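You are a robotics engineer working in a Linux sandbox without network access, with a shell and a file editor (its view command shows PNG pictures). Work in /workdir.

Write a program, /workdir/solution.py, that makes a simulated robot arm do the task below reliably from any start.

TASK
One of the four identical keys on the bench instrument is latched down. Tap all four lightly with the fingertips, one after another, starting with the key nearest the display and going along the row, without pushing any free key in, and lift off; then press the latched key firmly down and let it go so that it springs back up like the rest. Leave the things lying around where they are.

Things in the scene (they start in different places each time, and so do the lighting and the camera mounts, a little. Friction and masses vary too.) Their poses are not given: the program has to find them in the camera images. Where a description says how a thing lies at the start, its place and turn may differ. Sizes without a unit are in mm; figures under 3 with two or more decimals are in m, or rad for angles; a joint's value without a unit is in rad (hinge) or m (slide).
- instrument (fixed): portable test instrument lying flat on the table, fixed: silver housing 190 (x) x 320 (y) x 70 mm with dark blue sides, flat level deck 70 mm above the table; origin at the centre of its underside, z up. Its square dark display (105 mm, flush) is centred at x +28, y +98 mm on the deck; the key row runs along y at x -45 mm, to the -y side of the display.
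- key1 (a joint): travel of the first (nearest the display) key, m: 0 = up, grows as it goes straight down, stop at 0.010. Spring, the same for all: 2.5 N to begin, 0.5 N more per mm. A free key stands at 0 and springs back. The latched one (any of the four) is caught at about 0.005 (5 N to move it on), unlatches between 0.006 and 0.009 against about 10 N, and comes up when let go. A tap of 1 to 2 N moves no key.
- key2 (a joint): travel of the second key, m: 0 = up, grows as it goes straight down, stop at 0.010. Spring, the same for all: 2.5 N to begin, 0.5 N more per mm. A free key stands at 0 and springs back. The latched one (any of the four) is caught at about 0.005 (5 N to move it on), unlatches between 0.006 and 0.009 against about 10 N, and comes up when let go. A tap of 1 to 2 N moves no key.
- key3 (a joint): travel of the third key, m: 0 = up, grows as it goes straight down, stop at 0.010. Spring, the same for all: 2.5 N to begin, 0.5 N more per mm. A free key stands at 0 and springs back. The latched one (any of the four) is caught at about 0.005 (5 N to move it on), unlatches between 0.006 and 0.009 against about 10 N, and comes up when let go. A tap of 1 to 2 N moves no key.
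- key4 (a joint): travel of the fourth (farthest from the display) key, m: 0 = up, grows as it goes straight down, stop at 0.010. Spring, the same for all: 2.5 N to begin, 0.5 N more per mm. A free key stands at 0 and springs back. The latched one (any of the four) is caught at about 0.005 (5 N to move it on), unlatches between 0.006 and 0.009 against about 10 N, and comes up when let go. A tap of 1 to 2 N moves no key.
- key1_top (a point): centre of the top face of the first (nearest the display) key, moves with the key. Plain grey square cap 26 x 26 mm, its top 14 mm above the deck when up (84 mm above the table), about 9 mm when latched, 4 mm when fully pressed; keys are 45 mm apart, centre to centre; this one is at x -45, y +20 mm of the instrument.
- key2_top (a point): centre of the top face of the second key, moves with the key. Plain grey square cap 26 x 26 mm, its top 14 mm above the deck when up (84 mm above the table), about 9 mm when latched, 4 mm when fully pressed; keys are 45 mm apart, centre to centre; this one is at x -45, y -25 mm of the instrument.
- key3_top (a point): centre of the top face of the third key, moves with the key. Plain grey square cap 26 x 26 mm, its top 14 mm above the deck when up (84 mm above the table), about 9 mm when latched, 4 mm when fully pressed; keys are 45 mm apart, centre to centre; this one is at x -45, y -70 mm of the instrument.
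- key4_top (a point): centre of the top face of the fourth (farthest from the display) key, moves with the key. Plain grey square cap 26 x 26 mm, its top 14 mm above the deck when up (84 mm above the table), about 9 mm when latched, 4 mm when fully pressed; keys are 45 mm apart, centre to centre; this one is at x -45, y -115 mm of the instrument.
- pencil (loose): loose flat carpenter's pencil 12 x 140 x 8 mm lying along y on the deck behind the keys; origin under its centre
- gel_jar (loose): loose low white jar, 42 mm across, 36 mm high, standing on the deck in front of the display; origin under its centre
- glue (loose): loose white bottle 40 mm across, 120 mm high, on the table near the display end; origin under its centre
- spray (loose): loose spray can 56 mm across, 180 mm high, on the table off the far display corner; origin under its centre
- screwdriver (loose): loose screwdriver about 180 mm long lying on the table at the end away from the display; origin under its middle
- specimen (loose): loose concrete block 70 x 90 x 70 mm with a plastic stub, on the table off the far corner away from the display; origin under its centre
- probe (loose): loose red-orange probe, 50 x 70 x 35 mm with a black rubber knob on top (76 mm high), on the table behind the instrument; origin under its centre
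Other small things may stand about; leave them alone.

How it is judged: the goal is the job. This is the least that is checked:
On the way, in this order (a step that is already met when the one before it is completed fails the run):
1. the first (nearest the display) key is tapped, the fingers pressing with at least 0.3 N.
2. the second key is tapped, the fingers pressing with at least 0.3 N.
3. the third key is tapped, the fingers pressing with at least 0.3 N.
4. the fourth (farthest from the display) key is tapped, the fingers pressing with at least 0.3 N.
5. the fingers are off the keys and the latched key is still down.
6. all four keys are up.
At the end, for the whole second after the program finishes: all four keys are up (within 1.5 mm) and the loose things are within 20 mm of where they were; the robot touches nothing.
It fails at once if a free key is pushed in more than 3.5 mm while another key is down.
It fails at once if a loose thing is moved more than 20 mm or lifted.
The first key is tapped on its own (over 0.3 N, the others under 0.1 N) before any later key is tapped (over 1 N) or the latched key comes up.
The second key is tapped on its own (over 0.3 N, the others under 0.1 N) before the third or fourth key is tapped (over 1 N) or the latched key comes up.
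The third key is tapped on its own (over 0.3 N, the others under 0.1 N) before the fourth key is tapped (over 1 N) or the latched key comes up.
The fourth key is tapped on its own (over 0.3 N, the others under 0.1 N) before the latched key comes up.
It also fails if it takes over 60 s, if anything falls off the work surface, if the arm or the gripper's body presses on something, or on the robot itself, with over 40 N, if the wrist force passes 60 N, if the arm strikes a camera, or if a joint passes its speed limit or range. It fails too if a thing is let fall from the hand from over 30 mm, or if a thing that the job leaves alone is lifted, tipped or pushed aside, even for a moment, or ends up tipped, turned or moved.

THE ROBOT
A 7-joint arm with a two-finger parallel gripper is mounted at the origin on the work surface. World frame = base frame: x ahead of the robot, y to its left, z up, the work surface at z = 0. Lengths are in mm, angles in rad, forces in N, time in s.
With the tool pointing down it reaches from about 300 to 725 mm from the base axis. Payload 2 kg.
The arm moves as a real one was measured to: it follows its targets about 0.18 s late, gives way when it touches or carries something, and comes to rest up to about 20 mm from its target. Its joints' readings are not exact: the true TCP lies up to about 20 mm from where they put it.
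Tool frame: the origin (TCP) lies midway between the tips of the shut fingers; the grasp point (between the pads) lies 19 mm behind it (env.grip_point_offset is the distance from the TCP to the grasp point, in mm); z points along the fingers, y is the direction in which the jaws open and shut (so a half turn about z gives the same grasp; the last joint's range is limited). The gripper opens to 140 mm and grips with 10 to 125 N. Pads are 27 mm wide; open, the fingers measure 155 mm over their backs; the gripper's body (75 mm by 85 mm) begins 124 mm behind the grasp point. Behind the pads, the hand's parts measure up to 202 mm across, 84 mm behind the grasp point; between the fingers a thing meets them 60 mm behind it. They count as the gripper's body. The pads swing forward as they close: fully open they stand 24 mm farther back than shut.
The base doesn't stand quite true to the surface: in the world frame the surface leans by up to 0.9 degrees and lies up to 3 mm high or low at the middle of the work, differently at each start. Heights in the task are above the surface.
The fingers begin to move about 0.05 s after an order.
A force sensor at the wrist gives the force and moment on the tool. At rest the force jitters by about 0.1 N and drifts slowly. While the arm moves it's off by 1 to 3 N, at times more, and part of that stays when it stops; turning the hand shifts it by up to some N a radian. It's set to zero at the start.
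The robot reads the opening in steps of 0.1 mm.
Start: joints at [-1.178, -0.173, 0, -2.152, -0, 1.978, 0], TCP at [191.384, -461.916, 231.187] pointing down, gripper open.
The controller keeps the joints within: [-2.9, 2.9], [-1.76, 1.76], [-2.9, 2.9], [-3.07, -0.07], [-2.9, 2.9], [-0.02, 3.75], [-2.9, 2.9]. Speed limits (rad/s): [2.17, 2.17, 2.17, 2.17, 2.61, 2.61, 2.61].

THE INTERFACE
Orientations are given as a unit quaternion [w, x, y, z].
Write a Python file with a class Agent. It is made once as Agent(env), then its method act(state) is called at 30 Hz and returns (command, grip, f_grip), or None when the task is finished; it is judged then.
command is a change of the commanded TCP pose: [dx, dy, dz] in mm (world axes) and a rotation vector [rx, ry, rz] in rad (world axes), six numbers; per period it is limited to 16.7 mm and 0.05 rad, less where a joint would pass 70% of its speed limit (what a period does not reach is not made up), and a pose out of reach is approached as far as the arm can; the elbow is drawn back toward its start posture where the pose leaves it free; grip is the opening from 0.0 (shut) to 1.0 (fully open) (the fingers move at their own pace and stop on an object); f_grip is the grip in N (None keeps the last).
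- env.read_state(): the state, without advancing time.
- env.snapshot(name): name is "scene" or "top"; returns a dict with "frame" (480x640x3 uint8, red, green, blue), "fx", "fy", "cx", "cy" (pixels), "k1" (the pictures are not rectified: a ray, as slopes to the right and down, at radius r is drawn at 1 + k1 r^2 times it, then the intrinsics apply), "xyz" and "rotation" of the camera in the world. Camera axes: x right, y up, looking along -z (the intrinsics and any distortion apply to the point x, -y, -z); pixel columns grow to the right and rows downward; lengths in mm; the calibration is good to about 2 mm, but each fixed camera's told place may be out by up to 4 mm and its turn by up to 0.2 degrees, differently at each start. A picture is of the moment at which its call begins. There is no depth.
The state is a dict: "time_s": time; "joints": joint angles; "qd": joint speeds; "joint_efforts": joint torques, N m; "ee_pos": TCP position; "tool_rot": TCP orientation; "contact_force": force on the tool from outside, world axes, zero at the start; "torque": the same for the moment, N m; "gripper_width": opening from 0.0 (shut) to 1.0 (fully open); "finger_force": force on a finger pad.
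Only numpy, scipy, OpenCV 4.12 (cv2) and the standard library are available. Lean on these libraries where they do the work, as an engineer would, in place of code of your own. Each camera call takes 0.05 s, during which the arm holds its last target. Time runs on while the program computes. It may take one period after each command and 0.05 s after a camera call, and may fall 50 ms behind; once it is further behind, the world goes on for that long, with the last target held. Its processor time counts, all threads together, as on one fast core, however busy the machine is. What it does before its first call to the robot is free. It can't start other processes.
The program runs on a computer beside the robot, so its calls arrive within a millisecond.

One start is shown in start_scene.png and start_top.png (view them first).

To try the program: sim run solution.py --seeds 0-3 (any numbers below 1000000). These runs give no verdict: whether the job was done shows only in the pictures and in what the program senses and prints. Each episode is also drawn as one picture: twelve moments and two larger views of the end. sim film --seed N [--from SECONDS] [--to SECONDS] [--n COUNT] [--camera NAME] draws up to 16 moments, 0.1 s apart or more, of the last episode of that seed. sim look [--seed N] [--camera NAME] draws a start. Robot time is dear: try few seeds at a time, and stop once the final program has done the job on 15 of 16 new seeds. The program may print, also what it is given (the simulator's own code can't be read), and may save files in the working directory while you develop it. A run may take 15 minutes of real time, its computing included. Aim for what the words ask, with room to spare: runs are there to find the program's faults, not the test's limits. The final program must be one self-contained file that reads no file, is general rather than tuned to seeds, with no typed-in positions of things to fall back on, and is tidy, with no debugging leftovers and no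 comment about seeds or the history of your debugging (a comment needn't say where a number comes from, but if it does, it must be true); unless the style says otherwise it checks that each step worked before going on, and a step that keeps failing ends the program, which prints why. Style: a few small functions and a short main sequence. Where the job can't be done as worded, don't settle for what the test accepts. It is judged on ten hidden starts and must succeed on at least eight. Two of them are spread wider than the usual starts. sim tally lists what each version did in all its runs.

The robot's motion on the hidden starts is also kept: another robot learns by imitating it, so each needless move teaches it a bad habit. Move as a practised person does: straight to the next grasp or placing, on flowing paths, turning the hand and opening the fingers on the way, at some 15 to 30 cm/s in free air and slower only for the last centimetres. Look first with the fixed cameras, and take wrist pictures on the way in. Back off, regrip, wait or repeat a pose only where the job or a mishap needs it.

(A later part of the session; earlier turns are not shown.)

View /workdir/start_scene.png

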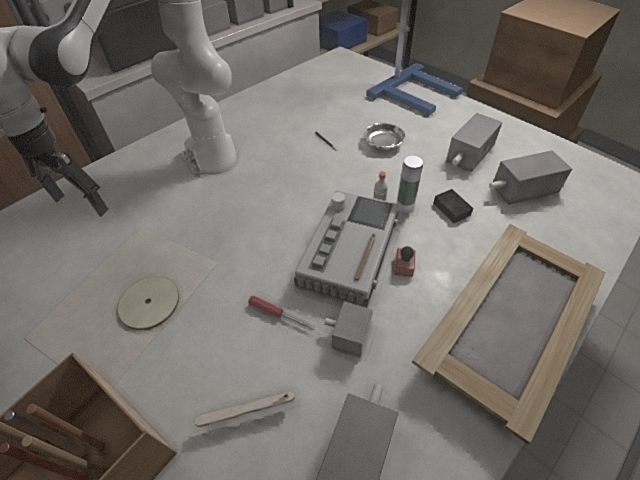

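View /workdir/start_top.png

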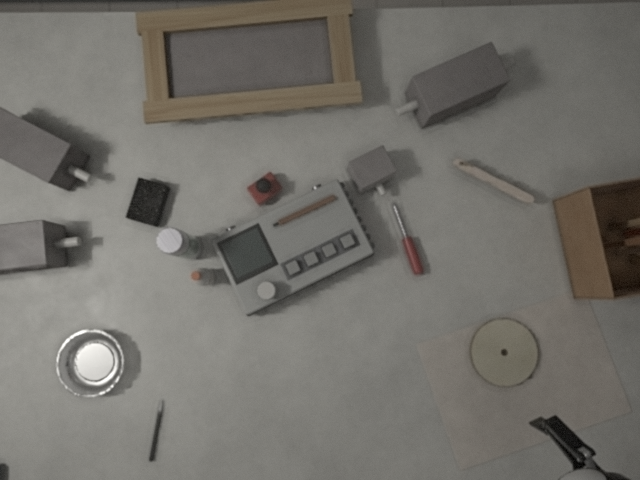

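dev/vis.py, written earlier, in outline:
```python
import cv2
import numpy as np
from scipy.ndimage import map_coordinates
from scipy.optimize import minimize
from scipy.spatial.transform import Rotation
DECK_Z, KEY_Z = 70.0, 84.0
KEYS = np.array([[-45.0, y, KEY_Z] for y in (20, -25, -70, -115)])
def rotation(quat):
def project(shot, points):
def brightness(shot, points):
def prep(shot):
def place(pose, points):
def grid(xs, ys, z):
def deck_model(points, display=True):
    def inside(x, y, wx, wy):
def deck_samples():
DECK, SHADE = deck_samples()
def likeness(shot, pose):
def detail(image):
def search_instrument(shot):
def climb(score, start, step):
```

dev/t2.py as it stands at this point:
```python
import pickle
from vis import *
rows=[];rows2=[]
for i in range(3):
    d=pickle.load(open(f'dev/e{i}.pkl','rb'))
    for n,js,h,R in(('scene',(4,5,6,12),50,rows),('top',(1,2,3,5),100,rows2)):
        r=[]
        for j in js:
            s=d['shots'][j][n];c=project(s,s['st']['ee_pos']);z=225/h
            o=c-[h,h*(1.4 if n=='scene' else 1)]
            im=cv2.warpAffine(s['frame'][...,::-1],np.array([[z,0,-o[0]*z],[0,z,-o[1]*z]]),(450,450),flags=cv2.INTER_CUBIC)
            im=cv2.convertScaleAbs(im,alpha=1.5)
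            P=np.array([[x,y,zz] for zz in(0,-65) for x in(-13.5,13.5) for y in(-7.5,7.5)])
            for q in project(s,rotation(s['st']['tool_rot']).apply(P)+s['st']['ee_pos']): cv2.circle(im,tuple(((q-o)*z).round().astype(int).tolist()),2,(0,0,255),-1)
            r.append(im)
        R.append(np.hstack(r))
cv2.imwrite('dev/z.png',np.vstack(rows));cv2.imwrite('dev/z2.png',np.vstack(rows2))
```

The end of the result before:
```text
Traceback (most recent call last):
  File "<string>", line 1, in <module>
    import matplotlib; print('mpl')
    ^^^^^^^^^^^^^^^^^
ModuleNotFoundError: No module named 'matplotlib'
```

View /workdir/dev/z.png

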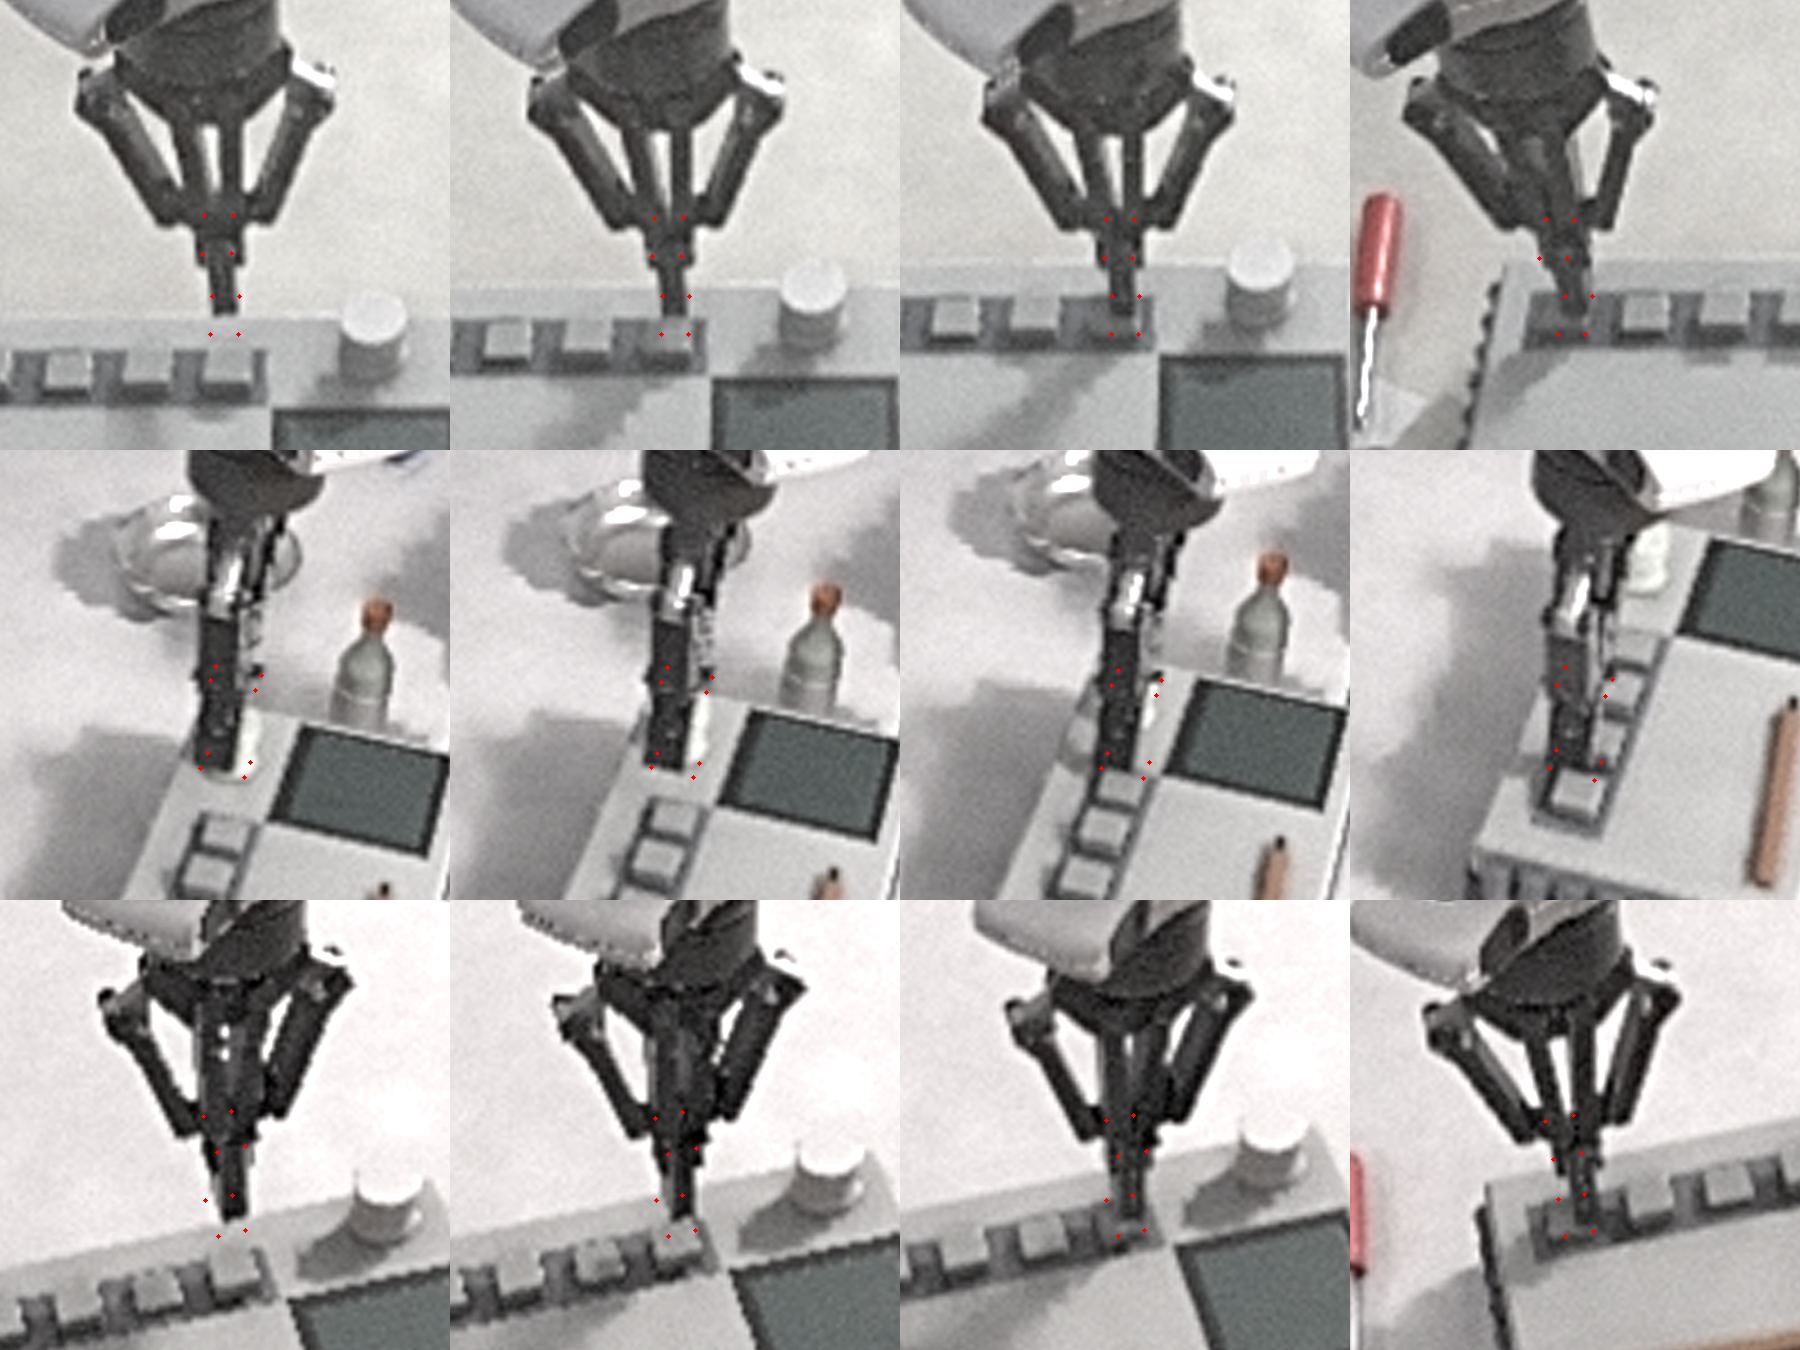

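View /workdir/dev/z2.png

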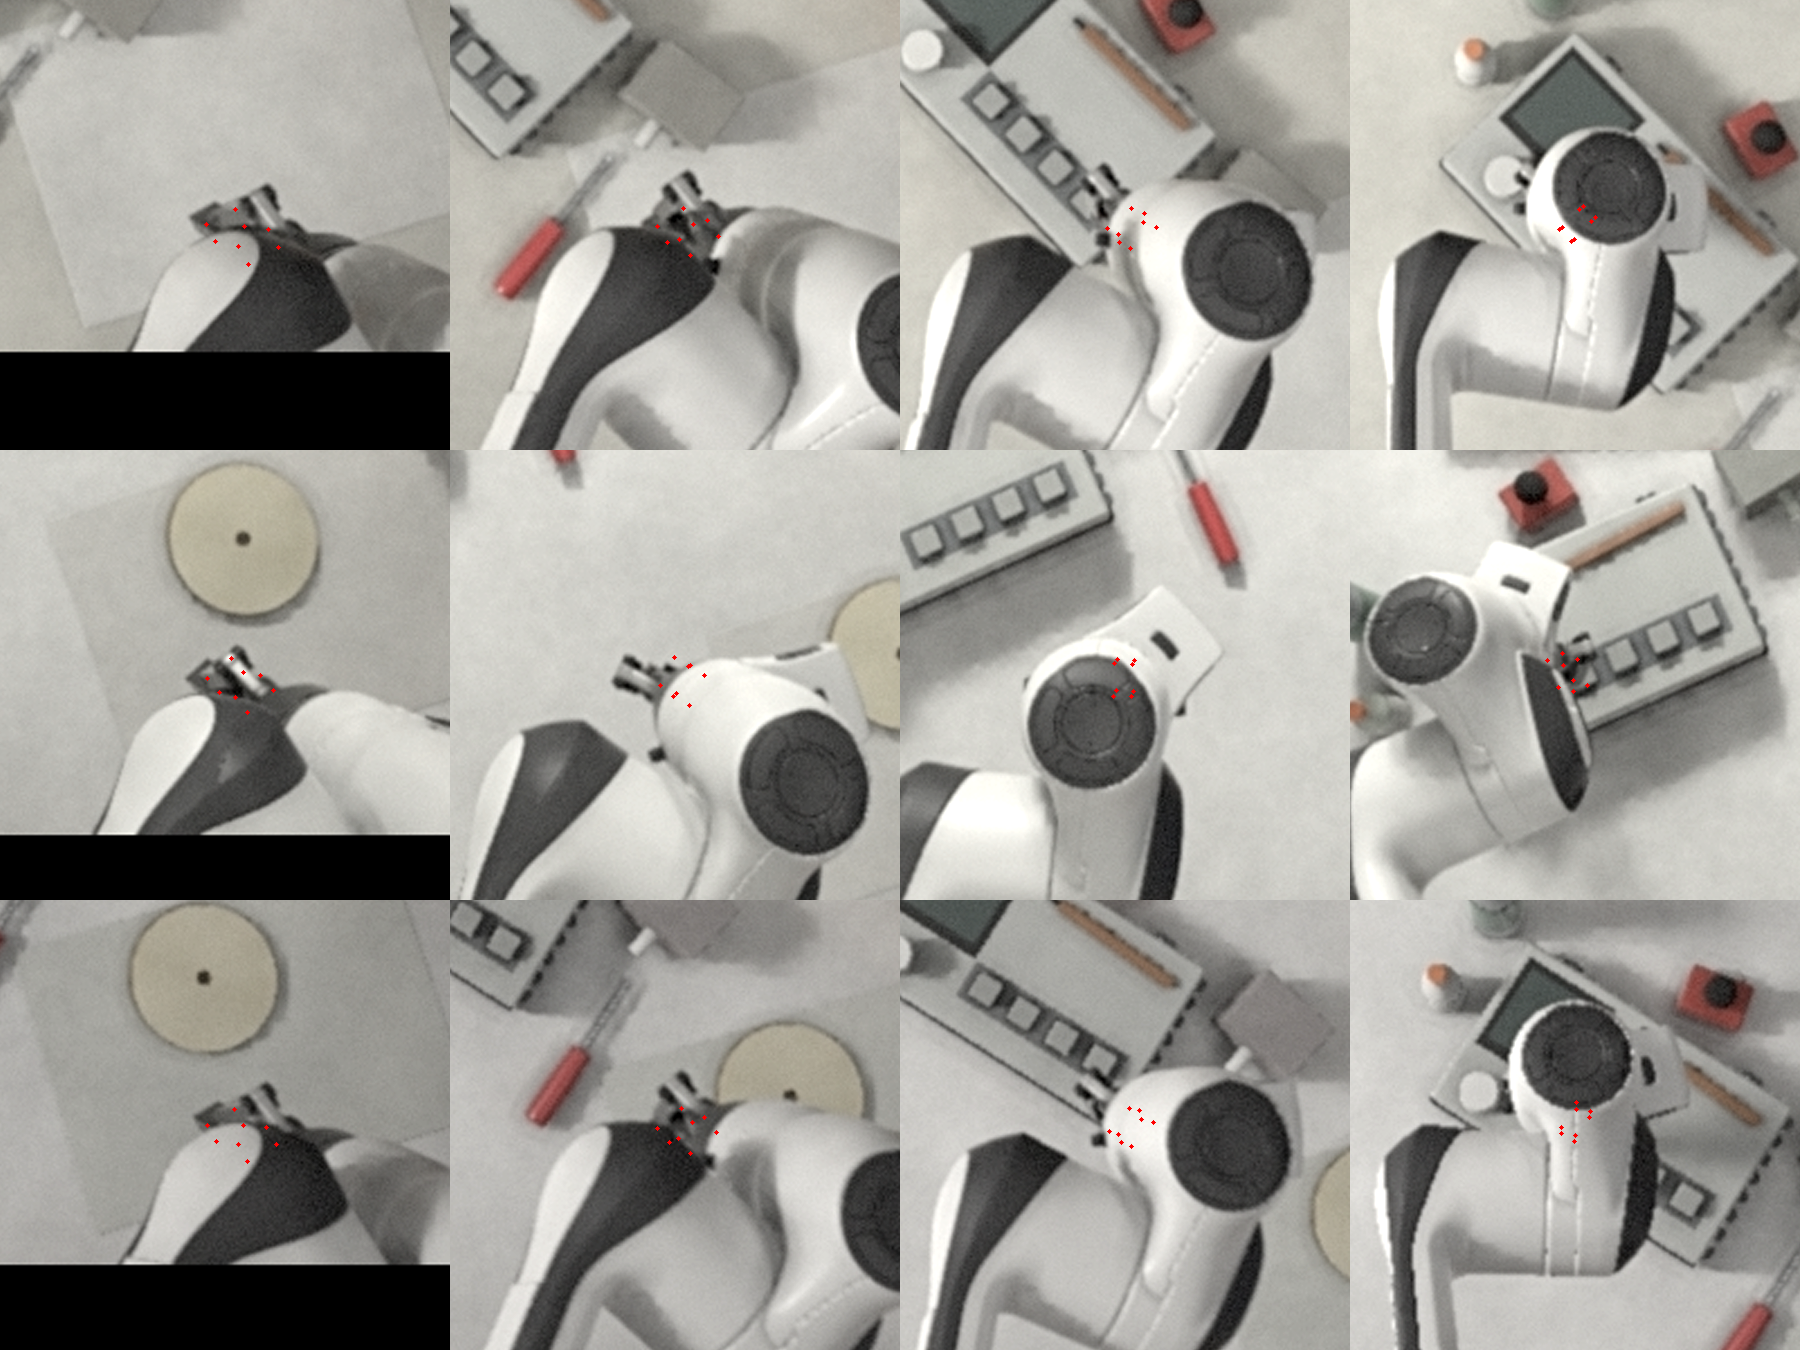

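```bash
cd /workdir; cat > dev/pl.py <<'E'
import cv2,numpy as np
def plot(t,ys,lo,hi,step,W=1800,H=260,title=''):
    im=np.full((H,W,3),255,np.uint8);X=lambda a:(a-t[0])/(t[-1]-t[0])*(W-1);Y=lambda a:(hi-a)/(hi-lo)*(H-1)
    for v in np.arange(np.ceil(lo/step)*step,hi,step): cv2.line(im,(0,int(Y(v))),(W,int(Y(v))),(220,)*3);cv2.putText(im,f'{v:g}',(0,int(Y(v))),0,.4,(0,0,0))
    for v in range(int(t[0])+1,int(t[-1])+1): cv2.line(im,(int(X(v)),0),(int(X(v)),H),(220,)*3);cv2.putText(im,str(v),(int(X(v)),H-3),0,.4,(0,0,0))
    for y,c in zip(ys,[(0,0,255),(0,160,0),(255,0,0),(0,0,0)]): cv2.polylines(im,[np.c_[X(t),np.clip(Y(y),-5,H+5)].astype(np.int32)],False,c,1,cv2.LINE_AA)
    cv2.putText(im,title,(40,14),0,.5,(0,0,0));im[-1]=0
    return im
E
cat > dev/t3.py <<'E'
import pickle
from pl import *
R=[]
for i in range(3):
    L=pickle.load(open(f'dev/e{i}.pkl','rb'))['log'];g=lambda k:np.array([l[k] for l in L]);t=g('time_s')
    R+=[plot(t,g('contact_force').T,-3,5,1,title='F'),plot(t,[g('cmd')[:,2],g('ee_pos')[:,2]],75,135,10,H=170,title='z'),plot(t,(g('ee_pos')-g('cmd')).T,-12,12,4,H=170,title='err')]
cv2.imwrite('dev/z.png',np.vstack(R))
E
python3 dev/t3.py
```

View /workdir/dev/z.png

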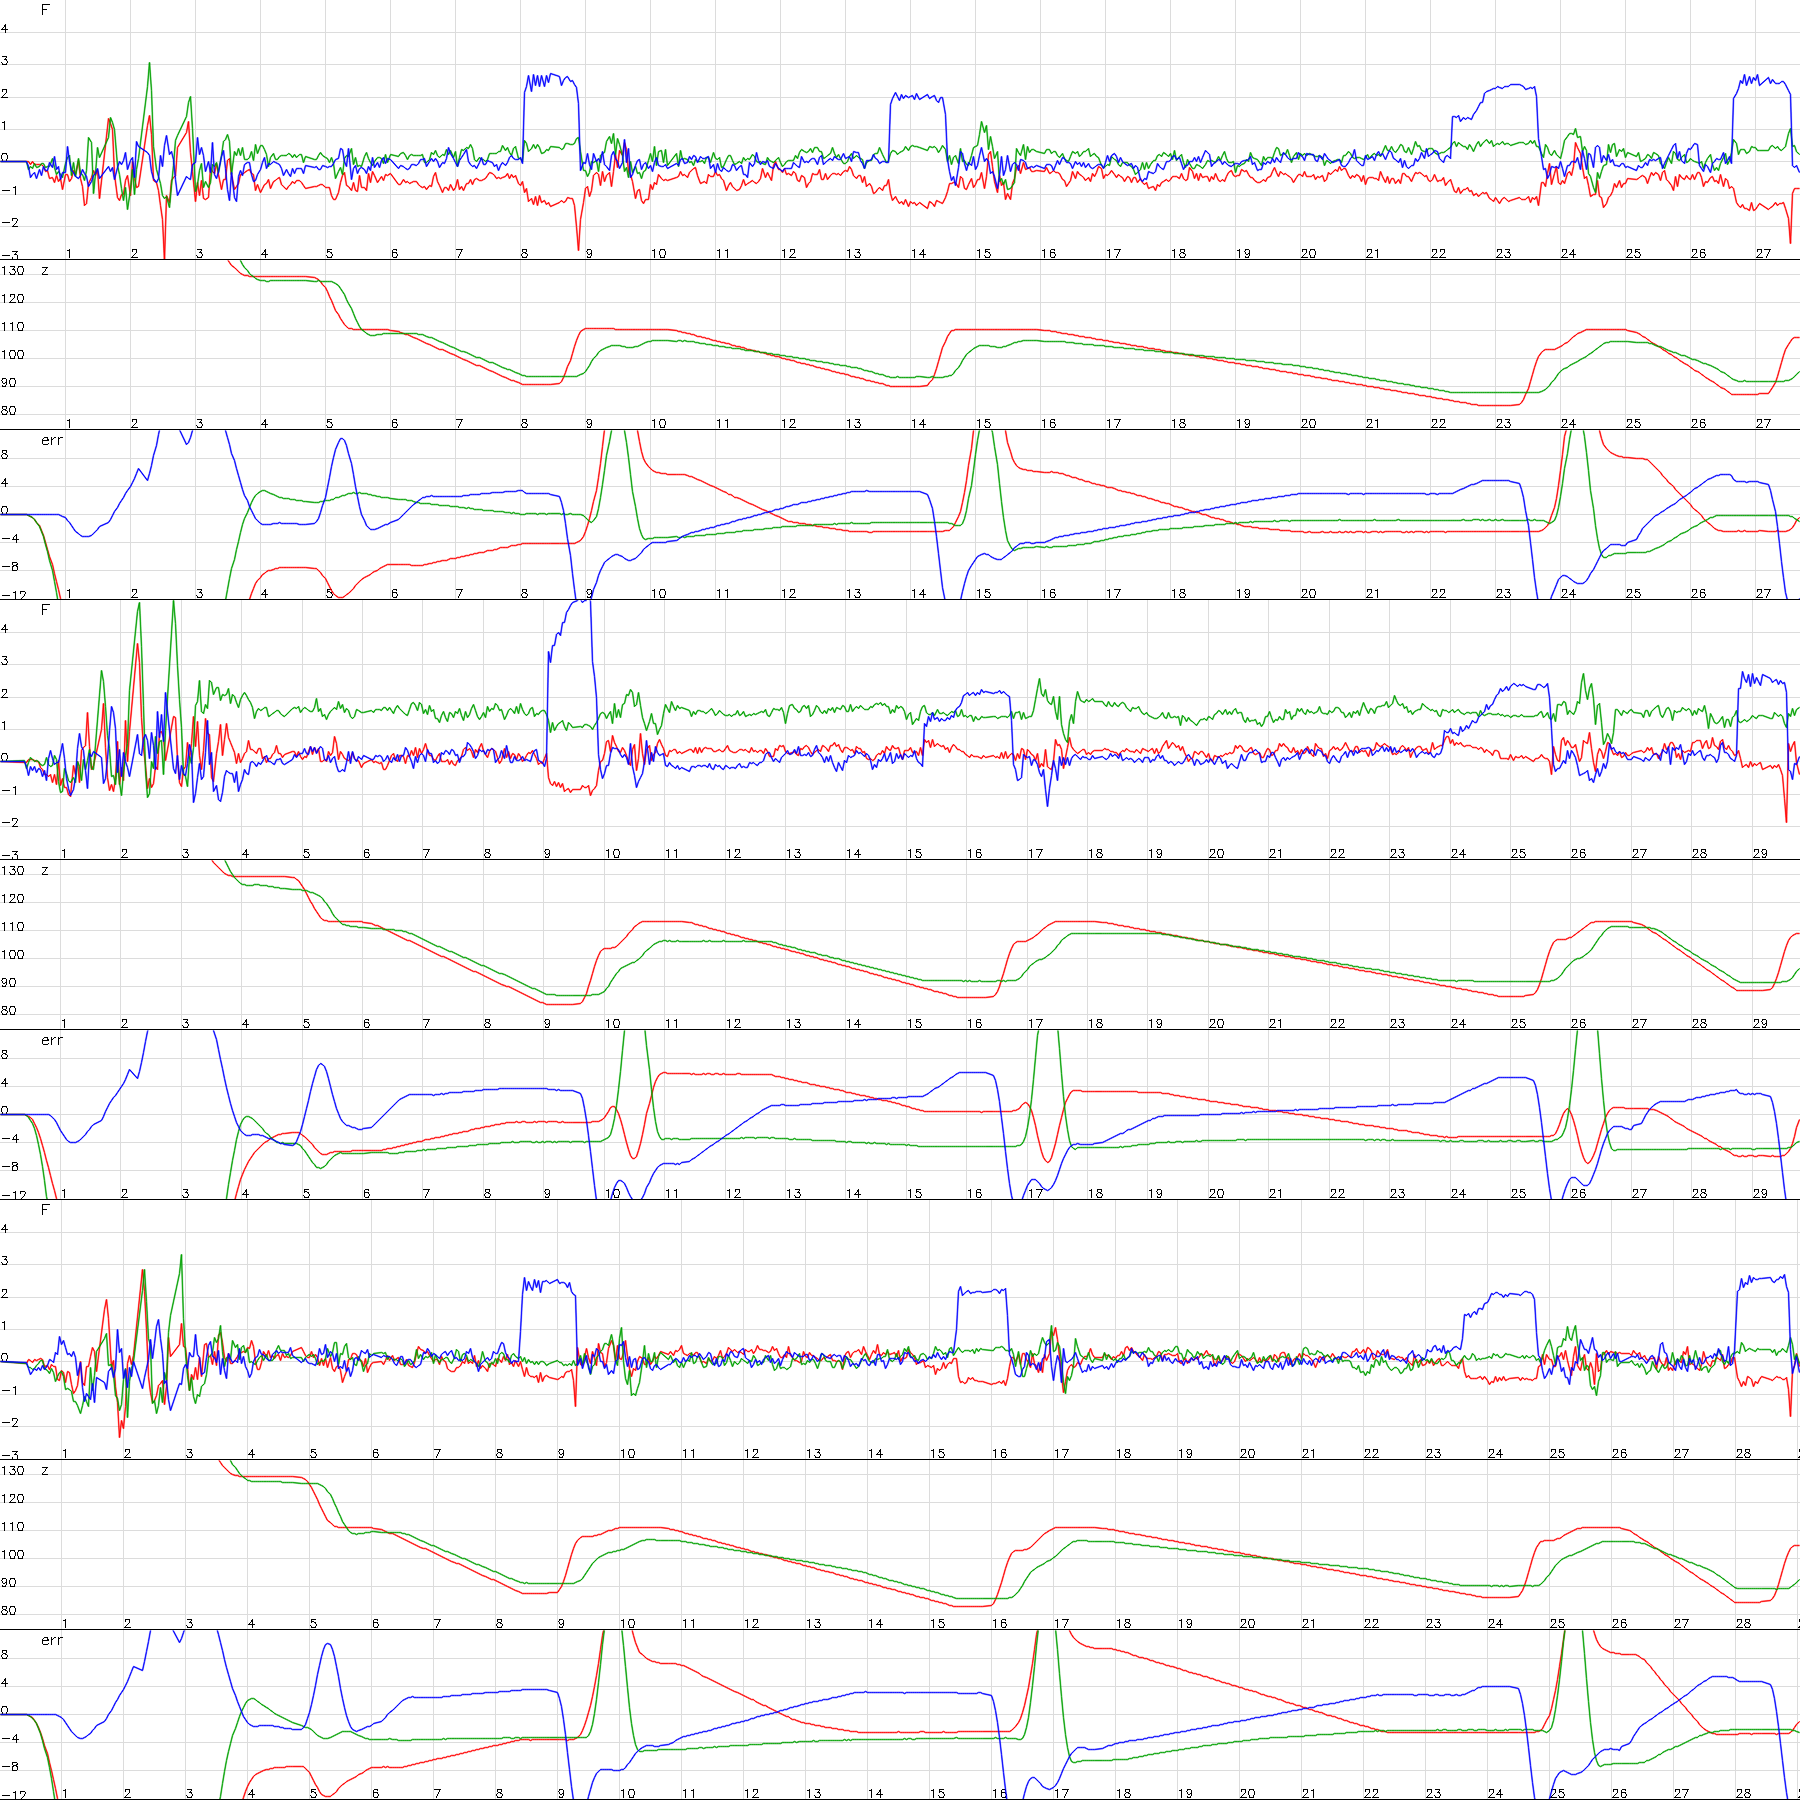

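```bash
cd /workdir; cat > dev/fing.py <<'E'
from vis import *
# (y, z) outlines of one shut finger's parts in the tool frame
FINGER = [
    [(0, 0), (6.5, 0), (6.5, -40), (0, -40)],
    [(0, -40), (12.5, -40), (12.5, -72), (0, -72)],
    [(0, -70), (28, -70), (28, -80), (0, -80)],
    [(18, -75), (28, -70), (62, -148), (50, -152)],
    [(4, -75), (14, -75), (16, -160), (6, -160)],
]
def find_fingers(shot, empty, tcp, turn):
    zoom, half, reach = 4, 60, 16
    corner = project(shot, tcp + turn.apply([0, 0, -70])) - half
    def crop(s):
        warp = zoom * np.c_[np.eye(2), -corner]
        return cv2.warpAffine(s["grey"], warp, (2 * half * zoom,) * 2, borderMode=cv2.BORDER_REPLICATE)
    now, before = crop(shot), crop(empty)
    black = np.percentile(now[now < 0.6 * before], 30)
    evidence = np.clip(0.35 * (before - black) - (now - black), -20, 20) * np.clip((before - black) / 60, 0, 1)
    outline = np.zeros((2 * (half - reach) * zoom,) * 2, np.float32)
    for part in FINGER:
        for side in (-1, 1):
            solid = [(x, side * y, z) for y, z in part for x in (-13.5, 13.5)]
            pixels = (project(shot, tcp + turn.apply(solid)) - corner - reach) * zoom
            cv2.fillConvexPoly(outline, cv2.convexHull(pixels.round().astype(np.int32)), 1.0)
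    _, score, _, at = cv2.minMaxLoc(cv2.matchTemplate(evidence.astype(np.float32), outline, cv2.TM_CCORR))
    im=cv2.cvtColor(cv2.convertScaleAbs(now,alpha=1.5),8)
    cv2.drawContours(im,cv2.findContours(outline.astype(np.uint8),1,1)[0],-1,(0,0,255),1,offset=at)
    return np.array(at) / zoom - reach, score / outline.sum() / 20, im
if __name__=='__main__':
  import pickle,time
  np.set_printoptions(precision=2,suppress=True)
  rows=[]
  for i in range(3):
    d=pickle.load(open(f'dev/e{i}.pkl','rb'));r=[];e=prep(d['shots'][0]['scene'])
    ps,_=fit_instrument(e,d['pose']);K=place(ps,KEYS)
    for j in range(2,13):
        s=prep(d['shots'][j]['scene']);t=time.process_time();p=s['st']['ee_pos']
        sh,sc,im=find_fingers(s,e,p,rotation(s['st']['tool_rot']));t=time.process_time()-t
        J=(project(s,p+np.eye(3))-project(s,p)).T;o=np.linalg.pinv(J)@sh;ex=''
        if j>=6 and j%2==0:
            ray=p+o-s['xyz'];q=p+o+ray*(84-(p+o)[2])/ray[2];ex=(place((0,0,-ps[2]),q-K[j//2-3]),(p+o)[2]-84)
        print(i,j,sh,round(sc,2),o,round(t,3),ex)
        if j in(3,4,5,11): r.append(im)
    rows.append(np.hstack(r))
  cv2.imwrite('dev/z.png',np.vstack(rows))
E
python3 dev/fing.py
```

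View /workdir/dev/z.png

```text
0 2 [ -2.75 -16.  ] 0.56 [-20.32  14.83  26.25] 0.021 
0 3 [ 0.75 -7.5 ] 0.54 [-7.53 10.64 11.41] 0.016 
0 4 [-0.25 -5.5 ] 0.57 [-7.45  6.97  8.84] 0.013 
0 5 [-0.5 -5.5] 0.57 [-8.09  6.71  8.78] 0.014 
0 6 [-0.5  -5.25] 0.56 [-7.92  6.5   8.34] 0.013 (array([-13.45,   4.49,   0.  ]), np.float64(18.023054832851614))
0 7 [-0.25 -5.75] 0.59 [-8.01  7.52  8.97] 0.014 
0 8 [-0.5  -5.75] 0.58 [-8.57  7.19  9.14] 0.014 (array([-12.78,   3.67,   0.  ]), np.float64(18.612369417421235))
0 9 [ 0.   -5.75] 0.61 [-7.61  7.97  8.9 ] 0.013 
0 10 [-0.25 -6.  ] 0.6 [-8.54  8.05  9.5 ] 0.013 (array([-9.32,  4.53,  0.  ]), np.float64(13.482705479589228))
0 11 [ 0.25 -6.75] 0.65 [-8.58  9.84 10.33] 0.012 
0 12 [ 0.25 -6.5 ] 0.64 [-8.4   9.67 10.12] 0.013 (array([-14.77,   4.18,   0.  ]), np.float64(18.147427574067635))
1 2 [ 2.75 -2.  ] 0.44 [1.42 7.35 2.08] 0.01 
1 3 [-0.25 -4.75] 0.72 [-5.15  5.15  9.05] 0.009 
1 4 [ -0.75 -16.  ] 0.33 [-20.62  19.12  33.03] 0.009 
1 5 [ -0.25 -16.  ] 0.32 [-19.92  20.39  33.28] 0.009 
1 6 [ -0.5 -14. ] 0.29 [-18.66  18.12  29.11] 0.009 (array([-15.79,  70.63,   0.  ]), np.float64(32.097191533739064))
1 7 [ -1.  -15.5] 0.31 [-21.01  18.93  30.37] 0.011 
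1 8 [ -0.5  -14.25] 0.28 [-18.76  18.49  28.15] 0.011 (array([-15.27,  72.61,   0.  ]), np.float64(36.17868416196437))
1 9 [ -1.   -15.25] 0.31 [-20.5   18.7   28.37] 0.011 
1 10 [-1.5 -9. ] 0.34 [-14.26   9.88  16.71] 0.01 (array([-14.91,  49.37,   0.  ]), np.float64(24.667501638100163))
1 11 [ -1.5  -14.25] 0.35 [-20.11  16.69  25.  ] 0.01 
1 12 [ -1.  -10.5] 0.34 [-14.98  12.84  18.59] 0.012 (array([-17.59,  52.61,   0.  ]), np.float64(26.24502122599435))
2 2 [ 2.25 -6.75] 0.62 [-4.84 12.25  9.19] 0.01 
2 3 [ 1.75 -4.25] 0.56 [-2.29  8.33  6.2 ] 0.01 
2 4 [ 0.5  -4.75] 0.64 [-5.05  7.14  7.8 ] 0.009 
2 5 [ 0.5 -4.5] 0.64 [-4.88  6.97  7.33] 0.009 
2 6 [ 0.5 -4.5] 0.62 [-5.01  7.13  7.31] 0.01 (array([-10.57,   8.53,   0.  ]), np.float64(14.571269574639985))
2 7 [ 1.  -4.5] 0.61 [-4.08  7.89  6.99] 0.01 
2 8 [ 1.  -4.5] 0.59 [-4.22  8.1   7.07] 0.009 (array([-4.92,  8.52,  0.  ]), np.float64(8.995560908227105))
2 9 [ 1.25 -4.25] 0.56 [-3.43  8.02  6.31] 0.009 
2 10 [ 1.25 -4.25] 0.56 [-3.52  8.2   6.42] 0.01 (array([-8.54,  9.77,  0.  ]), np.float64(12.67025839419695))
2 11 [ 1.75 -4.25] 0.56 [-2.76  8.95  5.94] 0.01 
2 12 [ 1.5  -4.25] 0.54 [-3.23  8.69  6.12] 0.01 (array([-8.02,  9.52,  0.  ]), np.float64(11.371718673265903))
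```

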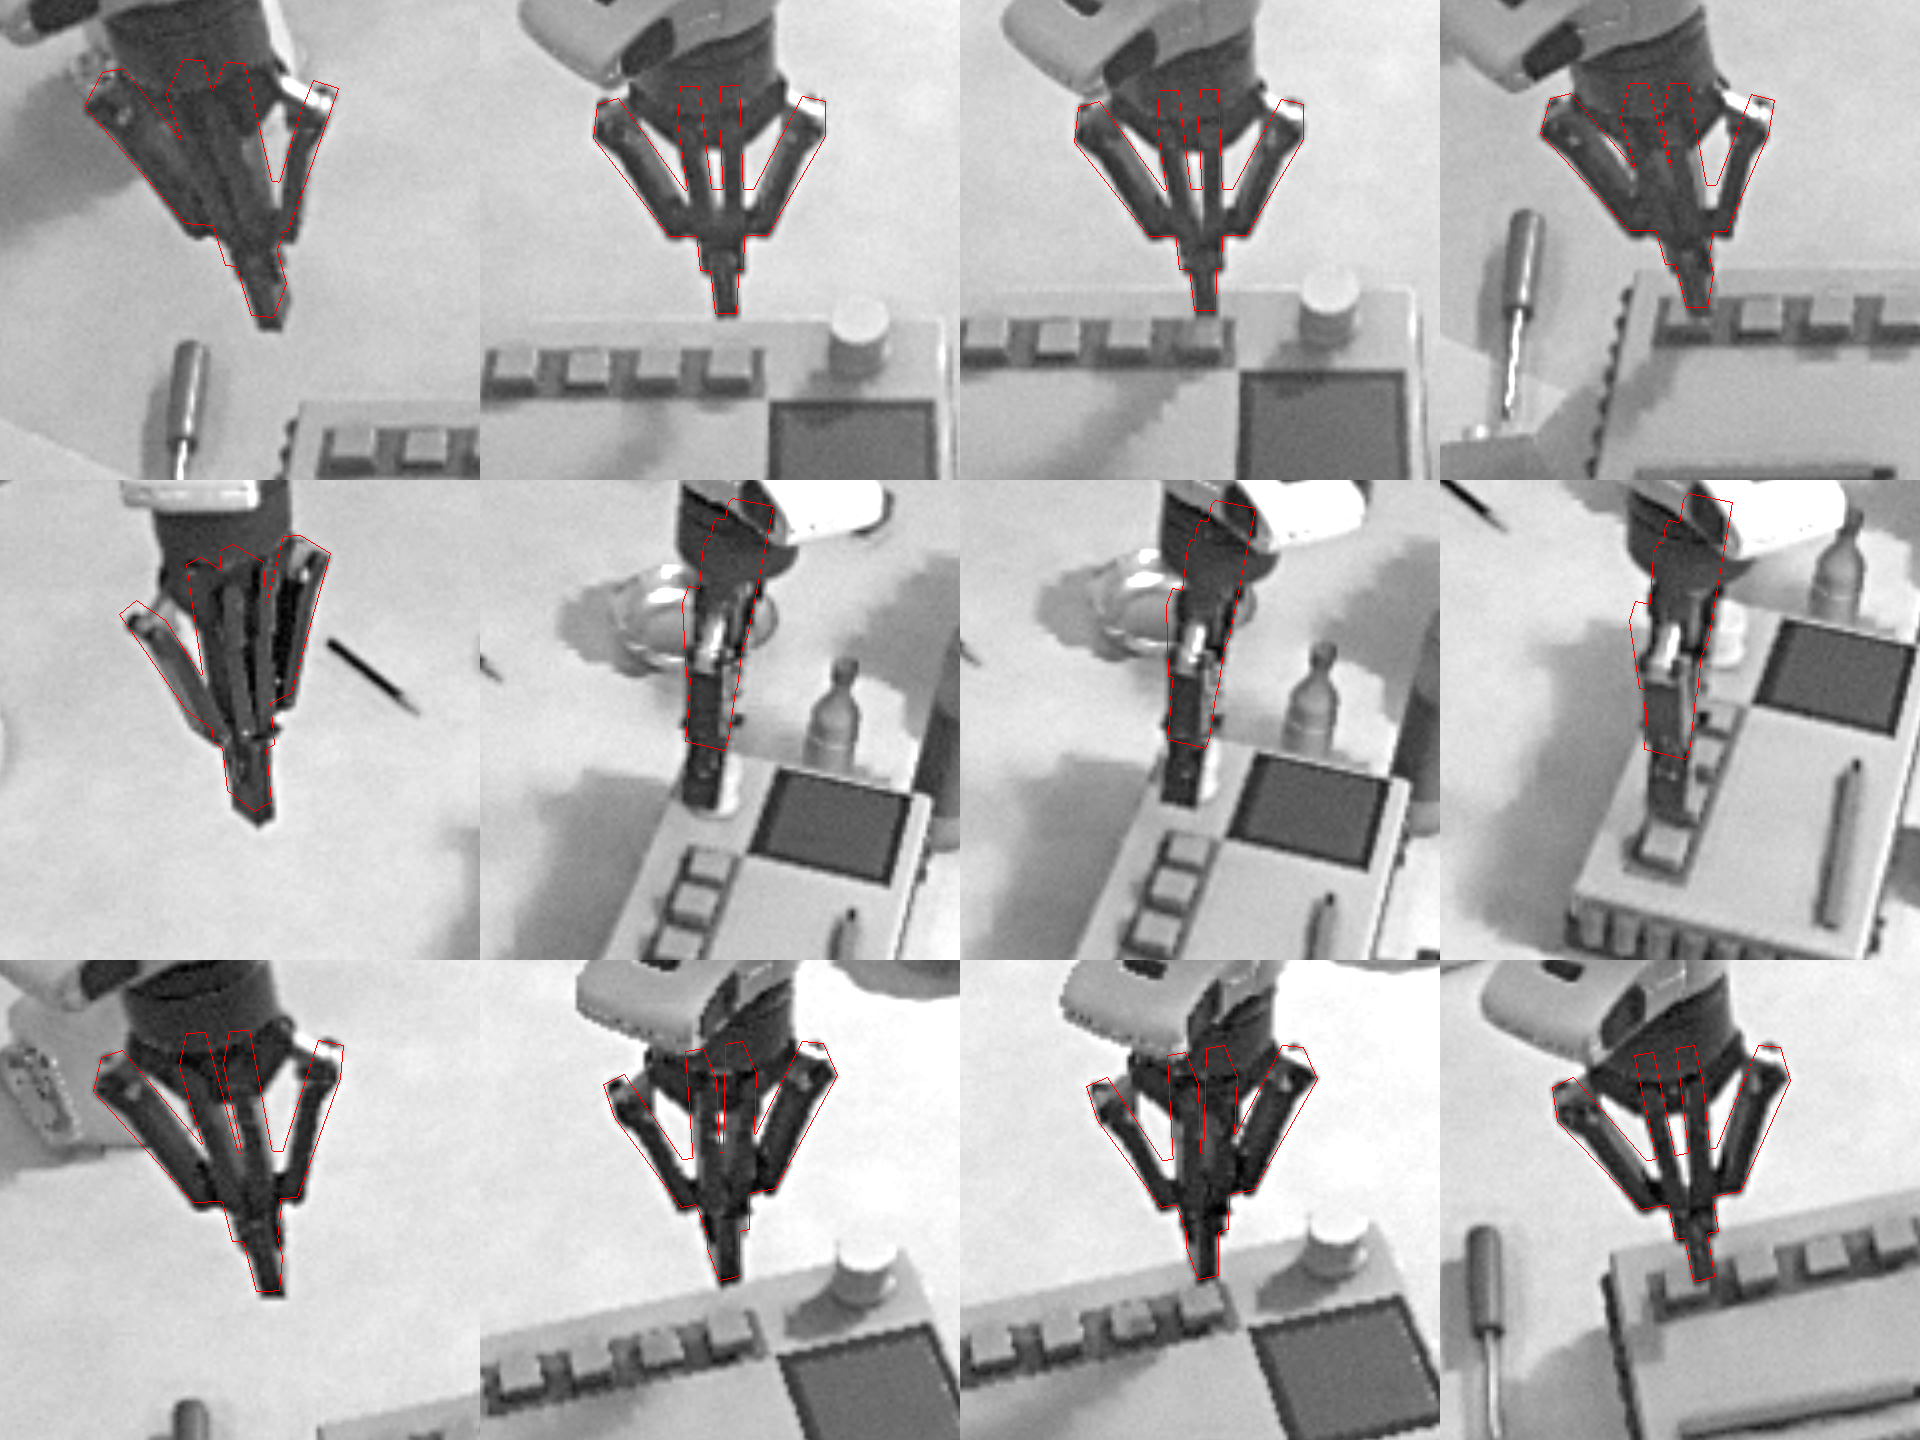

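```bash
cd /workdir; cat > dev/fing.py <<'E'
from vis import *
P0=np.array([6.5,12,40,12.5,12,72,28,12,62,11,13.5,14.])
def parts(P):
    a,ax,z1,b,bx,z2,c,cx,e,w,ix,iy=P
    return [(ax,[(0,0),(a,0),(a,-z1),(0,-z1)]),(bx,[(0,-z1),(b,-z1),(b,-z2),(0,-z2)]),(cx,[(0,-z2),(c,-z2),(c,-z2-8),(0,-z2-8)]),
     (cx,[(c-w,-z2),(c,-z2),(e,-150),(e-w,-150)]),(ix,[(4,-z2-4),(iy,-z2-4),(iy+2,-190),(6,-190)])]
def find_fingers(shot, empty, tcp, turn,P=P0,draw=False):
    zoom, half, reach = 4, 24, 14
    corner = project(shot, tcp + turn.apply([0, 0, -25])) - half
    def crop(s):
        warp = zoom * np.c_[np.eye(2), -corner]
        return cv2.warpAffine(s["grey"], warp, (2 * half * zoom,) * 2, borderMode=cv2.BORDER_REPLICATE)
    now, before = crop(shot), crop(empty)
    black = np.percentile(now[now < 0.5 * before], 30)
    evidence = np.clip((0.4 * (before - black) - (now - black))/20, -1, 1) * np.clip((before - black) / 60, 0, 1)
    outline = np.zeros((2 * (half + reach) * zoom,) * 2, np.float32)
    for hw,part in parts(P):
        for side in (-1, 1):
            solid = [(x, side * y, z) for y, z in part for x in (-hw, hw)]
            pixels = (project(shot, tcp + turn.apply(solid)) - corner + reach) * zoom
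            cv2.fillConvexPoly(outline, cv2.convexHull(pixels.round().astype(np.int32)), 1.0)
    _, score, _, at = cv2.minMaxLoc(cv2.matchTemplate(outline,evidence.astype(np.float32), cv2.TM_CCORR))
    im=None
    if draw:
        im=cv2.resize(cv2.cvtColor(cv2.convertScaleAbs(now,alpha=1.5),8),None,fx=2,fy=2)
        cv2.drawContours(im,[2*(c-at) for c in cv2.findContours(outline.astype(np.uint8),1,1)[0]],-1,(0,0,255),1)
    return reach-np.array(at) / zoom, score / evidence.clip(0).sum(), im
if __name__=='__main__':
  import pickle,time
  np.set_printoptions(precision=2,suppress=True)
  D=[pickle.load(open(f'dev/e{i}.pkl','rb')) for i in range(3)]
  A=[(prep(s['scene']),prep(d['shots'][0]['scene']),s['scene']['st']['ee_pos'],rotation(s['scene']['st']['tool_rot'])) for d in D for s in [d['shots'][j] for j in(2,3,4,5,11)]]
  f=lambda P:np.mean([find_fingers(*a,P)[1] for a in A]);P=P0.copy();b=f(P);print(b)
  for st in(2,2,1,1,.5):
    for k in range(len(P)):
      for sg in(1,-1):
        Q=P.copy();Q[k]+=sg*st;v=f(Q)
        if v>b:P,b=Q,v;break
  print(P,b)
  rows=[]
  for i,d in enumerate(D):
    r=[];e=prep(d['shots'][0]['scene'])
    ps,_=fit_instrument(e,d['pose']);K=place(ps,KEYS)
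    for j in range(2,13):
        s=prep(d['shots'][j]['scene']);t=time.process_time();p=s['st']['ee_pos']
        sh,sc,im=find_fingers(s,e,p,rotation(s['st']['tool_rot']),P,True);t=time.process_time()-t
        J=(project(s,p+np.eye(3))-project(s,p)).T;o=np.linalg.pinv(J)@sh;ex=''
        if j>=6 and j%2==0:
            ray=p+o-s['xyz'];q=p+o+ray*(84-(p+o)[2])/ray[2];ex=place((0,0,-ps[2]),q-K[j//2-3])
        print(i,j,sh,round(sc,2),o,round(t,3),ex)
        if j in(2,3,4,5,11): r.append(im)
    rows.append(np.hstack(r))
  cv2.imwrite('dev/z.png',np.vstack(rows))
E
python3 dev/fing.py
```

View /workdir/dev/z.png

```text
0.85594547
[ 5.5 11.  38.5 11.5  8.  70.5 28.5  9.  55.5 11.  10.  13. ] 0.91857904
0 2 [ 3.5 -3. ] 0.88 [0.2  9.86 2.39] 0.005 
0 3 [ 1.75 -3.25] 0.95 [-1.43  7.15  4.32] 0.005 
0 4 [-0.25 -3.25] 0.97 [-4.58  3.94  5.24] 0.005 
0 5 [-0.25 -3.25] 0.96 [-4.7   4.04  5.18] 0.004 
0 6 [-0.25 -3.25] 0.95 [-4.8   4.13  5.15] 0.006 [-6.81  5.41  0.  ]
0 7 [-0.25 -3.5 ] 0.96 [-5.04  4.4   5.48] 0.006 
0 8 [-0.25 -3.5 ] 0.96 [-5.12  4.47  5.55] 0.006 [-5.31  4.84  0.  ]
0 9 [ 0.25 -3.25] 0.96 [-3.91  4.97  4.95] 0.006 
0 10 [ 0.  -3.5] 0.94 [-4.75  4.97  5.5 ] 0.006 [-1.06  5.99  0.  ]
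0 11 [ 0.5 -3.5] 0.96 [-3.89  5.79  5.21] 0.005 
0 12 [ 0.5  -3.25] 0.95 [-3.63  5.55  4.91] 0.005 [-3.97  6.21  0.  ]
1 2 [3.75 0.25] 0.95 [ 4.81  6.46 -2.26] 0.005 
1 3 [ 1.  -0.5] 0.95 [1.17 2.38 0.76] 0.004 
1 4 [-2.5  -0.75] 0.85 [-6.33 -3.07  1.02] 0.004 
1 5 [-2.5 -1. ] 0.85 [-6.7  -2.76  1.53] 0.004 
1 6 [-2.5  -0.75] 0.82 [-6.52 -3.11  0.99] 0.005 [-7.01 11.78  0.  ]
1 7 [-2.25 -0.25] 0.9 [-5.1  -3.24 -0.  ] 0.005 
1 8 [-2.5  -0.75] 0.85 [-6.31 -3.03  0.95] 0.006 [-6.47 15.73  0.  ]
1 9 [-2.25 -1.25] 0.83 [-6.14 -1.86  1.9 ] 0.005 
1 10 [-2.25 -1.  ] 0.76 [-5.92 -2.24  1.46] 0.005 [-8.73 18.33  0.  ]
1 11 [-1.75 -1.25] 0.8 [-4.97 -1.03  1.92] 0.004 
1 12 [-2. -1.] 0.7 [-5.25 -1.79  1.46] 0.005 [-10.66  17.67   0.  ]
2 2 [ 4.75 -1.  ] 0.91 [ 3.81  9.66 -1.34] 0.005 
2 3 [ 2.5  -1.25] 0.94 [2.01 5.99 1.07] 0.005 
2 4 [ 1.  -2.5] 0.93 [-1.36  5.03  4.07] 0.005 
2 5 [ 0.75 -2.5 ] 0.94 [-1.87  4.69  4.06] 0.005 
2 6 [ 0.75 -2.5 ] 0.93 [-1.93  4.79  4.05] 0.004 [-3.87  7.37  0.  ]
2 7 [ 1.25 -2.25] 0.93 [-0.75  5.25  3.42] 0.006 
2 8 [ 1.  -2.5] 0.93 [-1.57  5.3   3.88] 0.006 [1.51 6.95 0.  ]
2 9 [ 1.5  -2.25] 0.95 [-0.44  5.73  3.18] 0.006 
2 10 [ 1.5  -2.25] 0.93 [-0.46  5.86  3.23] 0.006 [-1.96  9.    0.  ]
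2 11 [ 2.   -2.25] 0.94 [0.22 6.66 2.85] 0.005 
2 12 [ 2.   -2.25] 0.94 [0.22 6.81 2.89] 0.005 [-1.31  9.55  0.  ]
```

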